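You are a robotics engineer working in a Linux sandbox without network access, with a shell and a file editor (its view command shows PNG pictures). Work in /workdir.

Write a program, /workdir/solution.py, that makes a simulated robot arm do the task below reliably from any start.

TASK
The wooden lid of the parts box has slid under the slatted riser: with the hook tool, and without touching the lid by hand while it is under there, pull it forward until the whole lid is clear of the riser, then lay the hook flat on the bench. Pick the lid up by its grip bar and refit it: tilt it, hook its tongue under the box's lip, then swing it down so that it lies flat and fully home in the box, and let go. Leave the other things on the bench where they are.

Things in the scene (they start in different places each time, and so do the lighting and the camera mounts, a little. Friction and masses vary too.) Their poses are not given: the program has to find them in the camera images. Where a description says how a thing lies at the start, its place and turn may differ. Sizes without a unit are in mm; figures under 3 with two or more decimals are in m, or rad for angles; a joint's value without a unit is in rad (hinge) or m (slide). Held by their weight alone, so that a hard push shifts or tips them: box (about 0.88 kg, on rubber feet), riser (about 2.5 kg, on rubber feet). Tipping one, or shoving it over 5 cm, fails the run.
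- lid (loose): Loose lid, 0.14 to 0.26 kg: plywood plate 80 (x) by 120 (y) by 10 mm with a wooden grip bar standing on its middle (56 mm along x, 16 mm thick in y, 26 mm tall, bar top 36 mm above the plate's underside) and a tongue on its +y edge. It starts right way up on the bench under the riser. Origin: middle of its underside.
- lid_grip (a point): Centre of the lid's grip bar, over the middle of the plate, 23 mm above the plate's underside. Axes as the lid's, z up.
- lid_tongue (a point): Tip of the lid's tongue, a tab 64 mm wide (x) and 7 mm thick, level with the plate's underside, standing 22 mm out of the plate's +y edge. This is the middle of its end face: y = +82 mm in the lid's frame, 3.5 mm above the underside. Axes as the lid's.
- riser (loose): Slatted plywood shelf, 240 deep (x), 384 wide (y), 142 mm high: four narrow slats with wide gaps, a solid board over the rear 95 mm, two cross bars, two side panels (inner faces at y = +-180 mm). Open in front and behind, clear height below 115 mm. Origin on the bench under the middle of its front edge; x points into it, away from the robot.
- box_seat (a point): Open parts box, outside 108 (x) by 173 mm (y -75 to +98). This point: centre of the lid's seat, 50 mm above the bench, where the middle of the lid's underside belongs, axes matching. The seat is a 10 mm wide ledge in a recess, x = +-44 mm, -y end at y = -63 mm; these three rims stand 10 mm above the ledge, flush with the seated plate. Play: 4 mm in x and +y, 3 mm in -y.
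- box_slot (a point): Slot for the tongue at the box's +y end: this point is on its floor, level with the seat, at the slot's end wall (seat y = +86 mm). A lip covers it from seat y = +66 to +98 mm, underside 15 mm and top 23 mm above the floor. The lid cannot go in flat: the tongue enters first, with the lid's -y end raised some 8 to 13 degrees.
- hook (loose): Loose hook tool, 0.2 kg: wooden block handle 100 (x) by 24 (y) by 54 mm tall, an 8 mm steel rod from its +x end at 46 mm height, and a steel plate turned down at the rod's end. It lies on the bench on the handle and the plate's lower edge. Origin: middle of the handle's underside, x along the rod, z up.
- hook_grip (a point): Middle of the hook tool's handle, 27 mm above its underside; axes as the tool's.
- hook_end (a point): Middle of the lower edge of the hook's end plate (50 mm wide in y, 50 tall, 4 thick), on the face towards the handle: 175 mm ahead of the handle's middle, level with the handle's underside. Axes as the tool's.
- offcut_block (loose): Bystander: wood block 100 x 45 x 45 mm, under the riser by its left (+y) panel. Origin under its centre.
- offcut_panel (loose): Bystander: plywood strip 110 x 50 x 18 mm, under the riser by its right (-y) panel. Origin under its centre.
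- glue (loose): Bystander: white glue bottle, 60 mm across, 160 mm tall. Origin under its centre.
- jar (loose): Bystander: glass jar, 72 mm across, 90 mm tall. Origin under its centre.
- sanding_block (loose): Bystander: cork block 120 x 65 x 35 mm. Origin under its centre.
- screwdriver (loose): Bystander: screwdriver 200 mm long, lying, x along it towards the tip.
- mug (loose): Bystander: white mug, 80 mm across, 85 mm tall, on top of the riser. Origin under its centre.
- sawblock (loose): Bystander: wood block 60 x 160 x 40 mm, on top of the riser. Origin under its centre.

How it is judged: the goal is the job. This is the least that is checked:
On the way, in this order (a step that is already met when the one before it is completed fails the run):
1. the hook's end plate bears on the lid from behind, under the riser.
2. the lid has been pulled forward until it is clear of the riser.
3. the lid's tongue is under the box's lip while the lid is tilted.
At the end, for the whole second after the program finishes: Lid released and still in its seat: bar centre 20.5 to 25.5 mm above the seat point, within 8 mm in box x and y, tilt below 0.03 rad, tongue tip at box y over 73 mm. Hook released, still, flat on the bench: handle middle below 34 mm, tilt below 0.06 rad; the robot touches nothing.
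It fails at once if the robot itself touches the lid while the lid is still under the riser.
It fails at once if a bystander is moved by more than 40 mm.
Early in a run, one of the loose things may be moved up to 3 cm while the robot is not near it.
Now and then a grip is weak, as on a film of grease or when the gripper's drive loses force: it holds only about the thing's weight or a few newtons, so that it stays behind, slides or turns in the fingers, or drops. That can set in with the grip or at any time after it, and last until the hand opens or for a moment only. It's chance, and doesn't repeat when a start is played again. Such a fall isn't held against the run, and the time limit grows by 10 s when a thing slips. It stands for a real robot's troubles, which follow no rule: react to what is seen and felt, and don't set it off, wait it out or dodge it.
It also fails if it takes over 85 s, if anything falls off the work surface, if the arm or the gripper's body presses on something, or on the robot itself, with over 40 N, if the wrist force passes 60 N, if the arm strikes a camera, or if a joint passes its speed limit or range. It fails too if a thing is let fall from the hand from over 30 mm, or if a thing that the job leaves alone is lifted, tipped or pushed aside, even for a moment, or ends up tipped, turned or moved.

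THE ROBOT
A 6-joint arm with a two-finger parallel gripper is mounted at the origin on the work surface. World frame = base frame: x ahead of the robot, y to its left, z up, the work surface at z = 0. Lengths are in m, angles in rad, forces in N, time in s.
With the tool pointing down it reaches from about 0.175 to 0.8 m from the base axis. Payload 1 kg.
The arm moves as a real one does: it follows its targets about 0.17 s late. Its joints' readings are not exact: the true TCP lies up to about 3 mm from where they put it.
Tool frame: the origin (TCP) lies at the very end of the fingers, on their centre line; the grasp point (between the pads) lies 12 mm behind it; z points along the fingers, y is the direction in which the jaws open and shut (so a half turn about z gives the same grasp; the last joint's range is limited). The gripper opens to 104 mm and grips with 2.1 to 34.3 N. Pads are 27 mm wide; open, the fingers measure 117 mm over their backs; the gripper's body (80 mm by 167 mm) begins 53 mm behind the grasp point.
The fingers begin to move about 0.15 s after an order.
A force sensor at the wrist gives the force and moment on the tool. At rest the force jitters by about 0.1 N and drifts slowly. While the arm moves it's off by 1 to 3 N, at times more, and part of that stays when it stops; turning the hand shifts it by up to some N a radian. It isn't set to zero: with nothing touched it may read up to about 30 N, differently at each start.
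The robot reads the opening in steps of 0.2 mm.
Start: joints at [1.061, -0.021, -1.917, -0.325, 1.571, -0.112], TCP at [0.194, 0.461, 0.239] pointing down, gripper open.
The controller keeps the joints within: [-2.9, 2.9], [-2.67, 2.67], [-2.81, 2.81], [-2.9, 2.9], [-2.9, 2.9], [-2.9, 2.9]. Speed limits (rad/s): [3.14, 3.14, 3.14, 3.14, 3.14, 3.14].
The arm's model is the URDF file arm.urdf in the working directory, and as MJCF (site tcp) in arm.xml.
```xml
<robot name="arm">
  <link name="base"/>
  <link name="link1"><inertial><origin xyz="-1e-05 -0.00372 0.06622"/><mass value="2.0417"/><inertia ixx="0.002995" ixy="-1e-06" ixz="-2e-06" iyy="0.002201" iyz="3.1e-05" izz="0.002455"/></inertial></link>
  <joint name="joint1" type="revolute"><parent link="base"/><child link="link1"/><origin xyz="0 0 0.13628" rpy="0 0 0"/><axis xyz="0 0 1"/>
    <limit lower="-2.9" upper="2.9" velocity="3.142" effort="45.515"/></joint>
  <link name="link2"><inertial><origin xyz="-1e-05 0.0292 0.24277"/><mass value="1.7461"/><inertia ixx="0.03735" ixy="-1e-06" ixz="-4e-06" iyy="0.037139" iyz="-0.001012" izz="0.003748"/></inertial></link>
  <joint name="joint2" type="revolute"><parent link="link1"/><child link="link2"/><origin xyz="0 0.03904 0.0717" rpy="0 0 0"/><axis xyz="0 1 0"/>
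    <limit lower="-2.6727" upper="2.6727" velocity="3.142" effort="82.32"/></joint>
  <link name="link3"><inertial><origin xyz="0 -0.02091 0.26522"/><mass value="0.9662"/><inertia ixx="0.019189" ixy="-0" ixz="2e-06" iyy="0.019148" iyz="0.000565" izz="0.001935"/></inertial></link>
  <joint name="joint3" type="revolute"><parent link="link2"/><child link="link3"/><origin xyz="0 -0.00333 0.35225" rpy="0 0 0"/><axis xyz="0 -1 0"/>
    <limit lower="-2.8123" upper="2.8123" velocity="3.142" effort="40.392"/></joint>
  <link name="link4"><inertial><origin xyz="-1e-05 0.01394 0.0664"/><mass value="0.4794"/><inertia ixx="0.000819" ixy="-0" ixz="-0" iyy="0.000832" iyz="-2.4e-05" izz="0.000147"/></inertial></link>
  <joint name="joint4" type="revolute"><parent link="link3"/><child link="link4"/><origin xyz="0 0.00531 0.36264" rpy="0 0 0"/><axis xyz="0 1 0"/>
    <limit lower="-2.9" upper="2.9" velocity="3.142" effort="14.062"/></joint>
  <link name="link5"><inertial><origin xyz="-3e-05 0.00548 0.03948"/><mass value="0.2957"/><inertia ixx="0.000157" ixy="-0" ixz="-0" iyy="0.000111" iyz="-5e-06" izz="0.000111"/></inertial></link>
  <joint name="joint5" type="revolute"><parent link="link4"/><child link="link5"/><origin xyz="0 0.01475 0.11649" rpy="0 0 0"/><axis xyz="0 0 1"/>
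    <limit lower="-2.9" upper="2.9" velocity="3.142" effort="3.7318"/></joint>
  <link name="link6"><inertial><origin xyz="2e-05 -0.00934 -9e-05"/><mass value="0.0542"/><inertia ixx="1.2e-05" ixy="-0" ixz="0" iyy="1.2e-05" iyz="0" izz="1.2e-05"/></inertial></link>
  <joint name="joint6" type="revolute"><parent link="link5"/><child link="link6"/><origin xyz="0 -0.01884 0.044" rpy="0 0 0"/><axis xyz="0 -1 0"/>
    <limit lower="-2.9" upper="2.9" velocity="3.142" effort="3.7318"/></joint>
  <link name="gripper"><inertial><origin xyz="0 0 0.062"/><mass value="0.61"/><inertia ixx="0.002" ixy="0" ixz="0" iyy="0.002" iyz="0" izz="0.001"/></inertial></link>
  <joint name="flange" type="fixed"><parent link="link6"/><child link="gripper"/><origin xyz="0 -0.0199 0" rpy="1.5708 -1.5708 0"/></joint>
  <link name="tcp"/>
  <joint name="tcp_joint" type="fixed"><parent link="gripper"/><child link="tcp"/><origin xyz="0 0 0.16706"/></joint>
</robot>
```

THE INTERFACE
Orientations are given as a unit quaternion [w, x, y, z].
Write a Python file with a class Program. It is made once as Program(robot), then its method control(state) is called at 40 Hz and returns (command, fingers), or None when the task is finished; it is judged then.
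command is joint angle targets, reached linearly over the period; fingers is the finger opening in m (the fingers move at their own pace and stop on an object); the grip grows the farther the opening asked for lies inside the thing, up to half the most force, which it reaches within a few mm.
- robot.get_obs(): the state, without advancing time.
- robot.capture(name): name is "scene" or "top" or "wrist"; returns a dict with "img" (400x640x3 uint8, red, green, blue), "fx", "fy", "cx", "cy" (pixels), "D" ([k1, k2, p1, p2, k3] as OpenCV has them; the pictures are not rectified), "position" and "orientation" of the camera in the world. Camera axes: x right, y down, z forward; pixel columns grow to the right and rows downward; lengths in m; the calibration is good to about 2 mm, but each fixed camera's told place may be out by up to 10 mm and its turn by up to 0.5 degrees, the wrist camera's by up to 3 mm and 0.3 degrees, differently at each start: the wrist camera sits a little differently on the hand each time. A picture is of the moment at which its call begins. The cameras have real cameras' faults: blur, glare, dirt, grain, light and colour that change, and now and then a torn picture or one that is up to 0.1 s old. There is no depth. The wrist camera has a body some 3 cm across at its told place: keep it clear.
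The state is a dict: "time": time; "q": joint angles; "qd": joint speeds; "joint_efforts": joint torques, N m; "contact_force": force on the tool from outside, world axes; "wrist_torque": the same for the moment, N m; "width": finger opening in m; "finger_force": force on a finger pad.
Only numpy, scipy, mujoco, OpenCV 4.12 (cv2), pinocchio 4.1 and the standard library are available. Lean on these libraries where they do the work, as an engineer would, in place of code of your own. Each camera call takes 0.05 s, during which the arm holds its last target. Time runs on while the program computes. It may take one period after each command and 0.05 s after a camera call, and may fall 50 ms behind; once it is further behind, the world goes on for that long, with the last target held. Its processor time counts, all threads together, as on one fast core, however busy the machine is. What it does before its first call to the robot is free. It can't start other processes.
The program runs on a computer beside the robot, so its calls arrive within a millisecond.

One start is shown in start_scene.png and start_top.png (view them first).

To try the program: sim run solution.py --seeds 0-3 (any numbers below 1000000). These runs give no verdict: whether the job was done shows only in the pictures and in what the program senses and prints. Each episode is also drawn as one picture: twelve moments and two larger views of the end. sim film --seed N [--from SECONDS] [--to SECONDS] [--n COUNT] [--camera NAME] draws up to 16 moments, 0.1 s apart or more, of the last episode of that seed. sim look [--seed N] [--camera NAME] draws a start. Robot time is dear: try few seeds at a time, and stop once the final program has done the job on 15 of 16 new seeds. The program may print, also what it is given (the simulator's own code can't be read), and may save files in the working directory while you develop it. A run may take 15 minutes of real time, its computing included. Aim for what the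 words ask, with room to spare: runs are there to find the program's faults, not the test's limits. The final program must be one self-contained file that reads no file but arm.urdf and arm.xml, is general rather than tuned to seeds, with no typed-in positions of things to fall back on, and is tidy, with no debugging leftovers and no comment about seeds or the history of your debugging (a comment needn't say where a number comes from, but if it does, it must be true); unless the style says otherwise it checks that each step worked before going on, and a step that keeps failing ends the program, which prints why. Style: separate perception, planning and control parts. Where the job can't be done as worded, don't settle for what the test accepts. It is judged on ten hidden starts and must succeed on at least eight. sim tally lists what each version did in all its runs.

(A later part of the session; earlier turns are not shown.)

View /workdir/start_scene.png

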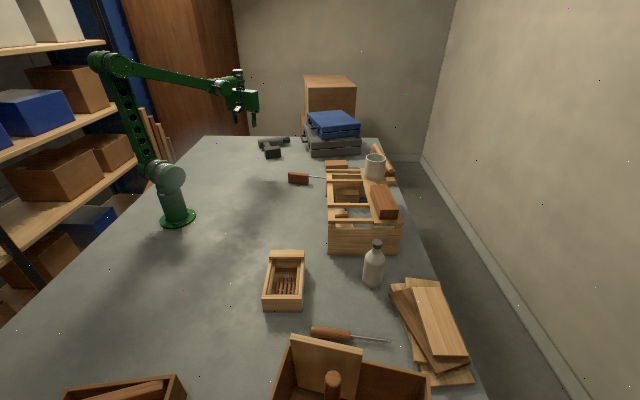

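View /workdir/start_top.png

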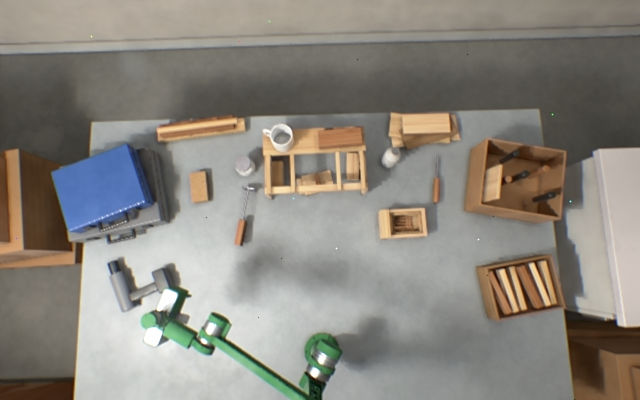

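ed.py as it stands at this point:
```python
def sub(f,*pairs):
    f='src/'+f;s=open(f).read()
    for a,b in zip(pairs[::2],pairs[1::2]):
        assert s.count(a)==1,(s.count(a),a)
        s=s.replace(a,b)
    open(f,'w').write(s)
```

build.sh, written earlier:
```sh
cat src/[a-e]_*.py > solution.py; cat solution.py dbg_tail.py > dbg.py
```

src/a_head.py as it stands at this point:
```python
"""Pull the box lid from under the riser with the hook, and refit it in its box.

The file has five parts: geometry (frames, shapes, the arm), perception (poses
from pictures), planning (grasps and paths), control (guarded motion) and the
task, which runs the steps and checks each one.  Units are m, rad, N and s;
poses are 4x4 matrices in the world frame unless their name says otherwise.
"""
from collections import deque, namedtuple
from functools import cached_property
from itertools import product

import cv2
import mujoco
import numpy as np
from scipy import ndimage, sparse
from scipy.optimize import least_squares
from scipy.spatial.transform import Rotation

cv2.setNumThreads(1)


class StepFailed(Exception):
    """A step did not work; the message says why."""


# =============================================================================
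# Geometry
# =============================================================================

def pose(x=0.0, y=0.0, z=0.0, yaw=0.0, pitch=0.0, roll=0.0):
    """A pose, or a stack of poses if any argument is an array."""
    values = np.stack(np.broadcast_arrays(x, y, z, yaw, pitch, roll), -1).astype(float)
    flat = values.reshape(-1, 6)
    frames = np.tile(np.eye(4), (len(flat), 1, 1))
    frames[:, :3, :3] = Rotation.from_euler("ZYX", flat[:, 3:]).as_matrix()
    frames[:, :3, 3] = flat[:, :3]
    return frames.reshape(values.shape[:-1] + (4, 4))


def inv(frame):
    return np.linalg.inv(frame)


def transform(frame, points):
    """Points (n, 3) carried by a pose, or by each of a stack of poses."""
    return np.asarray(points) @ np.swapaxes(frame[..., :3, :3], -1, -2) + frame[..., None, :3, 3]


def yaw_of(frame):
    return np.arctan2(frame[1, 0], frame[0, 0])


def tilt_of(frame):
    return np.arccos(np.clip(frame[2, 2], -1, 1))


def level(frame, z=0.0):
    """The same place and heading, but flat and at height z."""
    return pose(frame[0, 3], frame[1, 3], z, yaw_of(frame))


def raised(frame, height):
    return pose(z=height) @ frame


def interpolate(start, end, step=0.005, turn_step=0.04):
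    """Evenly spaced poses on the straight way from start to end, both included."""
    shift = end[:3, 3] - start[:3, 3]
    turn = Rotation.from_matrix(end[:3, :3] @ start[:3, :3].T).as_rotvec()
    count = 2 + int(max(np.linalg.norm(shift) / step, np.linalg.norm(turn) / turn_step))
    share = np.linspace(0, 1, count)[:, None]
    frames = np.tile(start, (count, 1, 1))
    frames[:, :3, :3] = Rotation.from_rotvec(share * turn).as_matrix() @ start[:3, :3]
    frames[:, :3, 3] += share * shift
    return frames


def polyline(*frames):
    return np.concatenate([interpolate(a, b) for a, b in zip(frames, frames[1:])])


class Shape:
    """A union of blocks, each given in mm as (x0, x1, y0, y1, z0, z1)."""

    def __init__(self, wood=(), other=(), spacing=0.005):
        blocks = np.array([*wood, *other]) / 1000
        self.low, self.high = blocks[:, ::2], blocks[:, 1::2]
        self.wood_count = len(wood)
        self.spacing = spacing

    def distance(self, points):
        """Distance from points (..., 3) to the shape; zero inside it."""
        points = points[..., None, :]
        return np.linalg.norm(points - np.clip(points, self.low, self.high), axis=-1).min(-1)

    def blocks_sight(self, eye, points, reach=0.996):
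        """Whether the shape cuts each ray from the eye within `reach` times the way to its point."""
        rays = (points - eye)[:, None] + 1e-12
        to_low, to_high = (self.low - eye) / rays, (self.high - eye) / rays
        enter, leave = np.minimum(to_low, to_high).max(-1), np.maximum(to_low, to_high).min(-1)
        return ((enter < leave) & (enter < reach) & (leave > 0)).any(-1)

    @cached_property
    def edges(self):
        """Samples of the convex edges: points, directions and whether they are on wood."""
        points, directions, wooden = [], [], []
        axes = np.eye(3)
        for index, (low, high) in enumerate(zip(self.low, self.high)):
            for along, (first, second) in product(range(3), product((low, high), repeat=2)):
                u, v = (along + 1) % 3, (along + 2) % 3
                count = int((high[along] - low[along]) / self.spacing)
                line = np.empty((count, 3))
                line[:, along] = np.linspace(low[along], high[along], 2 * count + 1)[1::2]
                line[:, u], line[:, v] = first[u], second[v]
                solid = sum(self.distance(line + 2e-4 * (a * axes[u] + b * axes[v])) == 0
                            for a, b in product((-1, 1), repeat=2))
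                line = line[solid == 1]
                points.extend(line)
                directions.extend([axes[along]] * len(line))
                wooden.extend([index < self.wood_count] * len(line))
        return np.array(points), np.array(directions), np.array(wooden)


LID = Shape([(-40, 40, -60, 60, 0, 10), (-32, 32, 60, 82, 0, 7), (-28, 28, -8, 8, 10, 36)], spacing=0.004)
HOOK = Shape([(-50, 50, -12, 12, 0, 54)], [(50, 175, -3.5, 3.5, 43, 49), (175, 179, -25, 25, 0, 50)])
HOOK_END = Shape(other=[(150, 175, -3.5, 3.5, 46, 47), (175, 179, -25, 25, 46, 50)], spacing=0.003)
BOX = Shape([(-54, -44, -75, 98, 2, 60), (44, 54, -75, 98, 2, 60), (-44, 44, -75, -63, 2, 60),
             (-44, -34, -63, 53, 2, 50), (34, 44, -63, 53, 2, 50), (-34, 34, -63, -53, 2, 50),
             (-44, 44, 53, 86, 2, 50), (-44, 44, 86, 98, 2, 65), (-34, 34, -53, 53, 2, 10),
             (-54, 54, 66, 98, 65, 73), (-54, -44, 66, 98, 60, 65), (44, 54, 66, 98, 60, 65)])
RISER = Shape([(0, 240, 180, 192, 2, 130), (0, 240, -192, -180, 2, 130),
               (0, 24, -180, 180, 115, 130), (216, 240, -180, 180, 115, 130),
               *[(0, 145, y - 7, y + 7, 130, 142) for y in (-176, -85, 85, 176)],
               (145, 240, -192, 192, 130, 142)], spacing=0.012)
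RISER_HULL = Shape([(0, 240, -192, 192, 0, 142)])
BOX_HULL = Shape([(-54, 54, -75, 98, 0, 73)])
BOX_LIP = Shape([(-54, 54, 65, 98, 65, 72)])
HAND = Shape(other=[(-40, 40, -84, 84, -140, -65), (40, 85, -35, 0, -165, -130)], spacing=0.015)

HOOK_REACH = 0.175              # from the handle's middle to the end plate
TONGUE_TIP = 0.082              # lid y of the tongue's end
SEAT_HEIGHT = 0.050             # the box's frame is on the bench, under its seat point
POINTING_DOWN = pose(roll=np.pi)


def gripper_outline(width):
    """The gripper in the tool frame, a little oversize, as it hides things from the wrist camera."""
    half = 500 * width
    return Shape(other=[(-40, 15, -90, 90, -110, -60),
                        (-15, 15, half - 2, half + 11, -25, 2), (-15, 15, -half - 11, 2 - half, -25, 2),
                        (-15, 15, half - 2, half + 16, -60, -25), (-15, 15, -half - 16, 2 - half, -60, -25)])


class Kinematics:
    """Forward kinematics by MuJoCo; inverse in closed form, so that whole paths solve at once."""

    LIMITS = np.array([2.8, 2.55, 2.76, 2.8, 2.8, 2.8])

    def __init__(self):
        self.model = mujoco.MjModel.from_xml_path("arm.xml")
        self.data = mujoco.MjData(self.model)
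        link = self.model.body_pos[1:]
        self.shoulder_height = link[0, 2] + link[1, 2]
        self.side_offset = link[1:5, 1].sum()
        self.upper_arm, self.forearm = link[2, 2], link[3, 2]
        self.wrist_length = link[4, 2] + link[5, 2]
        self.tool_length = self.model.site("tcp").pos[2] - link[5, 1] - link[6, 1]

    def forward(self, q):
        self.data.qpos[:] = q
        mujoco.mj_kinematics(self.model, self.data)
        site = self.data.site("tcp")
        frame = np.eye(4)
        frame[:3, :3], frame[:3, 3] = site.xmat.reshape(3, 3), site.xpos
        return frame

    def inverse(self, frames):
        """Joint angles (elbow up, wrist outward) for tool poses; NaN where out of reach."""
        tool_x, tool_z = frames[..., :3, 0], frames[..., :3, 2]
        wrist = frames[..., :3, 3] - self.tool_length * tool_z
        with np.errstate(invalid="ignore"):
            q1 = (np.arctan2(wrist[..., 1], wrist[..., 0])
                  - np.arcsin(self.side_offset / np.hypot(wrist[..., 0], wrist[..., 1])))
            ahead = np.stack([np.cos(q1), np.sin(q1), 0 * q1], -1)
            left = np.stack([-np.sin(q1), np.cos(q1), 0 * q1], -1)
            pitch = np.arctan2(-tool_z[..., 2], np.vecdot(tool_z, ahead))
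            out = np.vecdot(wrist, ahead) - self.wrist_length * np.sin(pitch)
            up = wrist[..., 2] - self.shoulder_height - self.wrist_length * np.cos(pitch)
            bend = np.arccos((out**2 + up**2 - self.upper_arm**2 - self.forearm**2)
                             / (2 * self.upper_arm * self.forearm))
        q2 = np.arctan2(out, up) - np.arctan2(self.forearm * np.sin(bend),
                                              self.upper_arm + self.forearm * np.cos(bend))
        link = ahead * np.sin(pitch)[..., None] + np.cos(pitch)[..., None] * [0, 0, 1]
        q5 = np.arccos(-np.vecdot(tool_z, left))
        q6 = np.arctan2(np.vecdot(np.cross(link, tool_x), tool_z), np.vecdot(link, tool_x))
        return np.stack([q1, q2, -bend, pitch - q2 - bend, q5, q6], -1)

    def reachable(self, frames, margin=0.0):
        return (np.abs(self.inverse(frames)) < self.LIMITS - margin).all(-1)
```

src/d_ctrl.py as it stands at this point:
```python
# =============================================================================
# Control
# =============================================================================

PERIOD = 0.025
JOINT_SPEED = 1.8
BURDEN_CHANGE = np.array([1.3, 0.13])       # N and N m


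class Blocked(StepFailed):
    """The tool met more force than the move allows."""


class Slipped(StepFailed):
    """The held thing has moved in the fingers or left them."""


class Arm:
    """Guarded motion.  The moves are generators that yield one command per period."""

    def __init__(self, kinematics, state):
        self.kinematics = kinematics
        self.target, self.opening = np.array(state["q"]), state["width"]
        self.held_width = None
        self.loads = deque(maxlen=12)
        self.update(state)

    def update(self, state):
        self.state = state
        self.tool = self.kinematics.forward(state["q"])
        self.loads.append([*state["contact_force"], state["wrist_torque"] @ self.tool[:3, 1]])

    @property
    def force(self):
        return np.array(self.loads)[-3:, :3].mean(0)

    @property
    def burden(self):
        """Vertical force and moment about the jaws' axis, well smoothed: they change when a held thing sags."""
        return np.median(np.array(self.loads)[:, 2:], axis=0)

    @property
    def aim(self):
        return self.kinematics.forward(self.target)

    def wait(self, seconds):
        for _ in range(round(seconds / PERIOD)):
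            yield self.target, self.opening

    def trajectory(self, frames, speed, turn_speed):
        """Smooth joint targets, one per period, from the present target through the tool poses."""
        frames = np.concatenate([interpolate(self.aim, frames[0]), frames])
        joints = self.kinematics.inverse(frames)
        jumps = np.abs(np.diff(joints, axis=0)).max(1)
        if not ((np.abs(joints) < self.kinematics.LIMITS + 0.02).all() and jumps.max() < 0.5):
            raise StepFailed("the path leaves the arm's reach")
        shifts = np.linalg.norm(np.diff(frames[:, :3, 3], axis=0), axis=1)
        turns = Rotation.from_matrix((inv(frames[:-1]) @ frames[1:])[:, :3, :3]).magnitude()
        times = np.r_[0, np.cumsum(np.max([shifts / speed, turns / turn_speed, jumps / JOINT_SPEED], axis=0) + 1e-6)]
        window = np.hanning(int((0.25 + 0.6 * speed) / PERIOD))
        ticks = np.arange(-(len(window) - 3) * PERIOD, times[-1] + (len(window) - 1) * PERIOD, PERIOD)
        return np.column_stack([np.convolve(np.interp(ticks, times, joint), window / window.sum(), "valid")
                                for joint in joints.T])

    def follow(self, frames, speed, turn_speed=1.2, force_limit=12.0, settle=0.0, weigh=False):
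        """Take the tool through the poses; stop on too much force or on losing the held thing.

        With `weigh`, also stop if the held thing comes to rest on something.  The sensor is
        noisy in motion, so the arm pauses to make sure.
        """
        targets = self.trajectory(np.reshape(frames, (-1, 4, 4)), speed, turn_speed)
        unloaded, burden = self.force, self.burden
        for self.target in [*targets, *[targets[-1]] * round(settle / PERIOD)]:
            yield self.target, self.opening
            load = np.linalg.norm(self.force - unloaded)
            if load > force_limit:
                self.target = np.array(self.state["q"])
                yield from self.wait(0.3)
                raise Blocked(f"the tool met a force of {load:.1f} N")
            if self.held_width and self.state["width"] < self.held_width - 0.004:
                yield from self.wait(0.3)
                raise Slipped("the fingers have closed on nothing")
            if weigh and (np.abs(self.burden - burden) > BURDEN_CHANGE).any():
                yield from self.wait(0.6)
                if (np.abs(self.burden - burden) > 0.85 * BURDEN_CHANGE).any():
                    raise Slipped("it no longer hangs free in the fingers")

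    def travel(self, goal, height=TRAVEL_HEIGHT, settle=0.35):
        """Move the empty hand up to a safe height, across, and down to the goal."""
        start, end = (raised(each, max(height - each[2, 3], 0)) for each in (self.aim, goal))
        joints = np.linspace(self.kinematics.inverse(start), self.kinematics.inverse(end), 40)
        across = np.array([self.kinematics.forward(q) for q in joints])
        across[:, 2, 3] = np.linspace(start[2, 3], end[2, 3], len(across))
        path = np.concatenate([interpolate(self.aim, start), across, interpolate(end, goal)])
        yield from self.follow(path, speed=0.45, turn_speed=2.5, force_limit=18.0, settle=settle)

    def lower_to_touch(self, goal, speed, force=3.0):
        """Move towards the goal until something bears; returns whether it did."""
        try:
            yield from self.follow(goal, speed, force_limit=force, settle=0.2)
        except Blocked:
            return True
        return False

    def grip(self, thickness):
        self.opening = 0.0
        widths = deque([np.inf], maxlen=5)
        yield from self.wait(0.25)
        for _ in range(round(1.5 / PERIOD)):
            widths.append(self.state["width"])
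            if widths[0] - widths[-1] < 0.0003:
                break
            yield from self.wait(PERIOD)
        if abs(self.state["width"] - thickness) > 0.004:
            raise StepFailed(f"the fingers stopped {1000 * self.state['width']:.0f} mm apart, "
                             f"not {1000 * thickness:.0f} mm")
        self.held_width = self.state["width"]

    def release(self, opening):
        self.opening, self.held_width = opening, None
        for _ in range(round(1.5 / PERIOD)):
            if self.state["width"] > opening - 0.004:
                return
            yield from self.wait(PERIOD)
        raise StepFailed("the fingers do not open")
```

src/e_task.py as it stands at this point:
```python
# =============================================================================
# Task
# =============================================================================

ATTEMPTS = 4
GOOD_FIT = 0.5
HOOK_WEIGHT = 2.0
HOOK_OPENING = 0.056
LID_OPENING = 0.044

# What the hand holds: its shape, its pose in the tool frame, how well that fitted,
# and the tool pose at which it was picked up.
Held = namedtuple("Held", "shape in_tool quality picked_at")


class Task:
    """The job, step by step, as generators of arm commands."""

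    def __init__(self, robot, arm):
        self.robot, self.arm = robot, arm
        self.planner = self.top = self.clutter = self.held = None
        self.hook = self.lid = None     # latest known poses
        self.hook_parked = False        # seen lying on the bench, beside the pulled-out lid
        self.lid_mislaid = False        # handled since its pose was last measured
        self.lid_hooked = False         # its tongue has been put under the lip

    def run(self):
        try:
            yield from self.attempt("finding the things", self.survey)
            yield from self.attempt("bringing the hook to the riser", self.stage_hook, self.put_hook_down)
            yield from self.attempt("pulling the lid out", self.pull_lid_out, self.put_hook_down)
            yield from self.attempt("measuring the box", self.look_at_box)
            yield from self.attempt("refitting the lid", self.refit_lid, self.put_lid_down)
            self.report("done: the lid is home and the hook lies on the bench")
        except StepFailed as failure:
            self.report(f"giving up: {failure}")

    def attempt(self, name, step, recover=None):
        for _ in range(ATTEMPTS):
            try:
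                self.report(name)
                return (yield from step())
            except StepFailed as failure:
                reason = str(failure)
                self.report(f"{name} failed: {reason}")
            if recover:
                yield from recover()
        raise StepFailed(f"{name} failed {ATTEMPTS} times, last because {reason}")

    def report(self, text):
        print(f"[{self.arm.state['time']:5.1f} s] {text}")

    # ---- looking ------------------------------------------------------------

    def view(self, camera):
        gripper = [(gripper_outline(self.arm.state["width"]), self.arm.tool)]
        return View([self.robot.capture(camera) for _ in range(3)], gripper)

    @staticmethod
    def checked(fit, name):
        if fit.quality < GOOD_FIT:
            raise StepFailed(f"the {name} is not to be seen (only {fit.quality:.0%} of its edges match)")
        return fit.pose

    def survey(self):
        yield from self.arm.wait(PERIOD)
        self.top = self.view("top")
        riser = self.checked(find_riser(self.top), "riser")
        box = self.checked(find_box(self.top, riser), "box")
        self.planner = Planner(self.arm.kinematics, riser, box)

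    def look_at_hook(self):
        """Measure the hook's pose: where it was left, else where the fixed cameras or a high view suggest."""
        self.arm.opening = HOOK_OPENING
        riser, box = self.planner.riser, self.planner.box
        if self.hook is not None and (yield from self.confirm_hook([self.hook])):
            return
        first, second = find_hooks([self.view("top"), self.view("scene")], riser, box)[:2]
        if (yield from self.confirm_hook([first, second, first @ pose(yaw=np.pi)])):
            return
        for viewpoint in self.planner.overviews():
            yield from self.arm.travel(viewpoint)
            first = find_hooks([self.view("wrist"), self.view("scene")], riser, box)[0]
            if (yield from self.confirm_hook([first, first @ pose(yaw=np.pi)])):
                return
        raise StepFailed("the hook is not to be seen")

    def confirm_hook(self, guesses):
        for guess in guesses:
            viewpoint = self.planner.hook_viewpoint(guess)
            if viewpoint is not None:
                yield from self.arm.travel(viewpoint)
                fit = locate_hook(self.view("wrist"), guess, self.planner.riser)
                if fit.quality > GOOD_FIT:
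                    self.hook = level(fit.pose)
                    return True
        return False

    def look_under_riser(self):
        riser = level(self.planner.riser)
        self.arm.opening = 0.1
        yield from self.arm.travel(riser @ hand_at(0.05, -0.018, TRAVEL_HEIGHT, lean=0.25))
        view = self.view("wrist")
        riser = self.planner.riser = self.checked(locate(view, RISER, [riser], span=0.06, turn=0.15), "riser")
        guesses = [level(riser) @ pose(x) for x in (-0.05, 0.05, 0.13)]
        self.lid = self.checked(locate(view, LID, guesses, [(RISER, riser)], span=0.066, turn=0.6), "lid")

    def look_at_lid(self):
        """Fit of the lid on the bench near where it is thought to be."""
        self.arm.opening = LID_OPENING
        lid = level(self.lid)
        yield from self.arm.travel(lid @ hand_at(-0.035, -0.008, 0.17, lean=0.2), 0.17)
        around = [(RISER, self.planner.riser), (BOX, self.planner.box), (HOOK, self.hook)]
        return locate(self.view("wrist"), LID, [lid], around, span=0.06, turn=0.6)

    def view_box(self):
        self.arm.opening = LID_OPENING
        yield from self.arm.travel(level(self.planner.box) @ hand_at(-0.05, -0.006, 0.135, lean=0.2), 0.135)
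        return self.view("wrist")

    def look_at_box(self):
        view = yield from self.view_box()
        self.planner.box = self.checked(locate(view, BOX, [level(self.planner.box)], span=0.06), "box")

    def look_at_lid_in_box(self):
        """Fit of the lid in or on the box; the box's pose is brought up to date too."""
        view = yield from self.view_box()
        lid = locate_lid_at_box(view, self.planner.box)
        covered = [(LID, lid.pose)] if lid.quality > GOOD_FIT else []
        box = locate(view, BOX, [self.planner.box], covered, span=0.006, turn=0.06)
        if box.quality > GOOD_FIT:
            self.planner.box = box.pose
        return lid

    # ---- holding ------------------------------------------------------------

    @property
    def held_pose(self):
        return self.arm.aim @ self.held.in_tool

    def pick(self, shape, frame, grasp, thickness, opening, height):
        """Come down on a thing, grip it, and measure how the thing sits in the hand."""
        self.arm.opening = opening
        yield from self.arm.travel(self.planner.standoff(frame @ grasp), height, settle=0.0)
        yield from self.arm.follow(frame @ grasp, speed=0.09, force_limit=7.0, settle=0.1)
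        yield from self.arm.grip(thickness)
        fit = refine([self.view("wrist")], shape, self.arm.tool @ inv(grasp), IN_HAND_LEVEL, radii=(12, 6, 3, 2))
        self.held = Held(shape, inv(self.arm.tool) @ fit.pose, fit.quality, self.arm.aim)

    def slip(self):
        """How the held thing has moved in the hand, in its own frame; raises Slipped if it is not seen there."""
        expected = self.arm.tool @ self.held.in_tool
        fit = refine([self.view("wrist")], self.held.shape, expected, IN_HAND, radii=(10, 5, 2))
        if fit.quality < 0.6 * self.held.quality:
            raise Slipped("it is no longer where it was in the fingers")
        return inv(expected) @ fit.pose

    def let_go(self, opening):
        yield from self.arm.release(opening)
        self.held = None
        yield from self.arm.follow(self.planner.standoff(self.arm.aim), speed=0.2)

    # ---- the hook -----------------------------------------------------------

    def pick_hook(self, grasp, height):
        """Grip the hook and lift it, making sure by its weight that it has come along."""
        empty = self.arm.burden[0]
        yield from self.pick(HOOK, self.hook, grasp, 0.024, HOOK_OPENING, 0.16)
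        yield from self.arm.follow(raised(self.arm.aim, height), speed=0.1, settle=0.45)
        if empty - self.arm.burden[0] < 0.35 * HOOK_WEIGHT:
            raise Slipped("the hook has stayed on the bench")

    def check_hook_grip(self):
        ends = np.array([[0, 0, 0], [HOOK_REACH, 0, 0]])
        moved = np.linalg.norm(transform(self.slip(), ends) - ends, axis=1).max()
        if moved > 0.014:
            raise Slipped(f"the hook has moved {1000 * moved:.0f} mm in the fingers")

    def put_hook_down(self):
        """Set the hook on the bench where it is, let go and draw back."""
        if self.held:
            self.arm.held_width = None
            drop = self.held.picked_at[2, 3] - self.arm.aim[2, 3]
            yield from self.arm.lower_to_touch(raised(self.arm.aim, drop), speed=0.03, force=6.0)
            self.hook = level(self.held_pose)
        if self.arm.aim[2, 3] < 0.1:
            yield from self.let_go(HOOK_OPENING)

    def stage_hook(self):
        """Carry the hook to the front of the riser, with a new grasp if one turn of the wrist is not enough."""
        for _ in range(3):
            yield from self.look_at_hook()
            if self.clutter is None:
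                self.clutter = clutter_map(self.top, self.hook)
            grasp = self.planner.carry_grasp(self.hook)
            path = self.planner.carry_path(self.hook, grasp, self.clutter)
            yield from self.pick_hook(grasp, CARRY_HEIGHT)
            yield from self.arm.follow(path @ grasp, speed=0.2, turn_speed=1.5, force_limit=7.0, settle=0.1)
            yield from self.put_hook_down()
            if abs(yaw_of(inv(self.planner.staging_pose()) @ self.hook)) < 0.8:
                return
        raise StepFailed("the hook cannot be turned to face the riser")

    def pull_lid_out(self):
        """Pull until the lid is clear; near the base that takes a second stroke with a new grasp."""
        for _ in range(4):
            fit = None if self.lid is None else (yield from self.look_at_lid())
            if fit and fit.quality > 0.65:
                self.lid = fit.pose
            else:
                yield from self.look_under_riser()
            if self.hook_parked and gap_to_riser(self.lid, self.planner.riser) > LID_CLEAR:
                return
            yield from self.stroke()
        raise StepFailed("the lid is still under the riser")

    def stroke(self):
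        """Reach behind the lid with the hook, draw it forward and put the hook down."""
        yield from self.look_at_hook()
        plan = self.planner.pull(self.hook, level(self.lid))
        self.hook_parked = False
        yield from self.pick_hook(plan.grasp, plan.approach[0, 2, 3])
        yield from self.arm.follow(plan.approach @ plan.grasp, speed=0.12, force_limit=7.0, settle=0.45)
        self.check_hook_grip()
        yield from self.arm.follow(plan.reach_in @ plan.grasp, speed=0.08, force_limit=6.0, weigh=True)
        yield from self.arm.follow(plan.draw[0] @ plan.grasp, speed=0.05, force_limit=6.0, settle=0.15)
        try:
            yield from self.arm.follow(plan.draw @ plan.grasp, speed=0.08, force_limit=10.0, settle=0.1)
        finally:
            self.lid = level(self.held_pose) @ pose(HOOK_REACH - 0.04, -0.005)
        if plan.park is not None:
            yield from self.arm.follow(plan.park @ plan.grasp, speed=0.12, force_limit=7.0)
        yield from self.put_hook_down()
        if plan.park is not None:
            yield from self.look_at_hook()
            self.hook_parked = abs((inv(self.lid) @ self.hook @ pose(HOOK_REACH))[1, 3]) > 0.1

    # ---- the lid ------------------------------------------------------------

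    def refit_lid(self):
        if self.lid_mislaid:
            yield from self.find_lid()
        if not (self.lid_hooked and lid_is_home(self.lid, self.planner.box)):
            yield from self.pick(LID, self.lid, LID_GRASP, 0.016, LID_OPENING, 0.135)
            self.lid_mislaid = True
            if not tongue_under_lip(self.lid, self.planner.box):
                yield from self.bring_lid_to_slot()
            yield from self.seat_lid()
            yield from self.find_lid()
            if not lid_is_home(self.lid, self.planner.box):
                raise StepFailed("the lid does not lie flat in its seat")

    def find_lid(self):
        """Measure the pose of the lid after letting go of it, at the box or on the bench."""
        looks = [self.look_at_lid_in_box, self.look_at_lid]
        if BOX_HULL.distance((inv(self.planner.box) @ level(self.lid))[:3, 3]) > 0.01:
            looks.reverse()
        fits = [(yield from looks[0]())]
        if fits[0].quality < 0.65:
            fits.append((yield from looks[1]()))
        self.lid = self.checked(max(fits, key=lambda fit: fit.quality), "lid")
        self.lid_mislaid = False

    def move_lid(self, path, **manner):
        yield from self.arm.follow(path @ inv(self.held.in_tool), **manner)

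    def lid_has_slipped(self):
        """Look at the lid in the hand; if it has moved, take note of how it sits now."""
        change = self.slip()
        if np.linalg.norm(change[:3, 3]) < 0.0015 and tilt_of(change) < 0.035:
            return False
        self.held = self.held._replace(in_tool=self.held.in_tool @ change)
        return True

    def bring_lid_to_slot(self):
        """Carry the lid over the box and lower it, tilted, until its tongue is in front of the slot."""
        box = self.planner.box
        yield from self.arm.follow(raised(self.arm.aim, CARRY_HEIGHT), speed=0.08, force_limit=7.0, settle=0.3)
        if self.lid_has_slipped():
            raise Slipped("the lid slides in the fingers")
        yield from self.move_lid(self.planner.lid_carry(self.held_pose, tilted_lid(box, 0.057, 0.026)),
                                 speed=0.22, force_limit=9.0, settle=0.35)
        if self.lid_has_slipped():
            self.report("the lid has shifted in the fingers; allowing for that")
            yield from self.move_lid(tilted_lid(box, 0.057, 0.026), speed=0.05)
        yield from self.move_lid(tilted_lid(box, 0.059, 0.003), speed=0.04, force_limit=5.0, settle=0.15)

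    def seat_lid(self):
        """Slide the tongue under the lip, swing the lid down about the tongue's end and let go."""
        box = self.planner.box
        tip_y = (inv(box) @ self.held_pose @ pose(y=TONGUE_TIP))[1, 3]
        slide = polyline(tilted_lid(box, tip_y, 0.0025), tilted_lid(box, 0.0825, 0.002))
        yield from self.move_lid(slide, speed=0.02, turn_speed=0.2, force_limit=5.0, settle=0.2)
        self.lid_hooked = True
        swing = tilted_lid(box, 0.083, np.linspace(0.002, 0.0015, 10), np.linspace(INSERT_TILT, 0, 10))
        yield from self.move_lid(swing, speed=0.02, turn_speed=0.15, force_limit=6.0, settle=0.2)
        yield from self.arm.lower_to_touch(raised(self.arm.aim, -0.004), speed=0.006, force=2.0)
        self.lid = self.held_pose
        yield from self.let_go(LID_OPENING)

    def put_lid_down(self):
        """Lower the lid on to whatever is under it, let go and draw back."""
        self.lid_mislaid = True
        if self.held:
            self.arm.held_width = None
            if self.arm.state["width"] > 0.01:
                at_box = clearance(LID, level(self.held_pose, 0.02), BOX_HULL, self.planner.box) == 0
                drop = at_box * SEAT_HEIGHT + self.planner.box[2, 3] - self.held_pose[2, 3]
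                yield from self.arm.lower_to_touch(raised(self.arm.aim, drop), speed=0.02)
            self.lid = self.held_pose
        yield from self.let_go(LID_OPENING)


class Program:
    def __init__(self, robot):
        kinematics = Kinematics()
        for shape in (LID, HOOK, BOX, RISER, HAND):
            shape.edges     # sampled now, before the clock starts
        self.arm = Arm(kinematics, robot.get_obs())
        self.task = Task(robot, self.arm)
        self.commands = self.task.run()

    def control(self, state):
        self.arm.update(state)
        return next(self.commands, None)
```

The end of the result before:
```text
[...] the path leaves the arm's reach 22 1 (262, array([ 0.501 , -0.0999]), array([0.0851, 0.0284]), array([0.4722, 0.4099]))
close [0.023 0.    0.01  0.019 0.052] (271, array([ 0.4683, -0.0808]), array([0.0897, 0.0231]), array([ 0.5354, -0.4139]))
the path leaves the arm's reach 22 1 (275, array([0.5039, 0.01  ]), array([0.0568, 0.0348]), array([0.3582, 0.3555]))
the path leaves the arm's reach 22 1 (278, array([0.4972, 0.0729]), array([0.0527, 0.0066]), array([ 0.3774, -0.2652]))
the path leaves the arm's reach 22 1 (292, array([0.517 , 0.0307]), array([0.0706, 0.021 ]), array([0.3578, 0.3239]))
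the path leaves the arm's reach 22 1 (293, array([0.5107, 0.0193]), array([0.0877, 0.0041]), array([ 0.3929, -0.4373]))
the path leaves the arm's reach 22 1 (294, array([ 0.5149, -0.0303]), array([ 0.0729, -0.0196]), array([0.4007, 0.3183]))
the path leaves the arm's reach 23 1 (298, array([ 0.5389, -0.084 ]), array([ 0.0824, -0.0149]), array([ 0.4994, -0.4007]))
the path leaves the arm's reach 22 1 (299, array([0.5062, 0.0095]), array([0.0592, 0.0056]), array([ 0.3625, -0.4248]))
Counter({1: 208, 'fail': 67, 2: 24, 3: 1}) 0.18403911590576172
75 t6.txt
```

```bash
cd /workdir; python - <<'E'
from ed import sub
sub('a_head.py','''        return (np.abs(self.inverse(frames)) < self.LIMITS - margin).all(-1)
''','''        """Whether the arm can take each tool pose, and rise from it without the wrist meeting the shoulder."""
        q = self.inverse(frames)
        slopes, lengths = np.stack([q[..., 1], q[..., 1] - q[..., 2]], -1), [self.upper_arm, self.forearm]
        out, up = np.sin(slopes) @ lengths, np.cos(slopes) @ lengths
        return (np.abs(q) < self.LIMITS - margin).all(-1) & ((up > 0) | (out > 0.138))
''')
sub('d_ctrl.py','''goal, height=TRAVEL_HEIGHT, settle=0.35):
        """Move the empty hand up to a safe height, across, and down to the goal."""
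''','''goal, settle=0.35):
        """Move the empty hand up, across and down to the goal; a long way is gone at a safe height."""
        far = np.linalg.norm((goal - self.aim)[:2, 3]) > 0.08
        height = TRAVEL_HEIGHT if far else max(goal[2, 3], self.aim[2, 3] - 0.05)
''')
sub('e_task.py','lean=0.2), 0.17)','lean=0.2))','lean=0.2), 0.135)','lean=0.2))','opening, height):','opening):','grasp), height, settle','grasp), settle','HOOK_OPENING, 0.16)','HOOK_OPENING)','LID_OPENING, 0.135)','LID_OPENING)',
'''            fit = None if self.lid is None else (yield from self.look_at_lid())
''','''            in_the_open = self.lid is not None and gap_to_riser(self.lid, self.planner.riser) > -0.01
            fit = (yield from self.look_at_lid()) if in_the_open else None
''')
E
sed -i 's/,\.16))/))/g; s/,\.17))/))/g; s/,\.135))/))/g' t6.py; sh build.sh; python t6.py > t6.txt; tail -40 t6.txt
```

```text
no grasp of the hook lets the arm pull the lid out 18 1 (100, array([0.4668, 0.0962]), array([0.0766, 0.0177]), array([0.3555, 0.4333]))
no grasp of the hook lets the arm pull the lid out 18 1 (209, array([0.5679, 0.0018]), array([ 0.0877, -0.0292]), array([ 0.4295, -0.3968]))
Counter({1: 205, 2: 91, 3: 2, 'fail': 2}) 0.21787500381469727
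```

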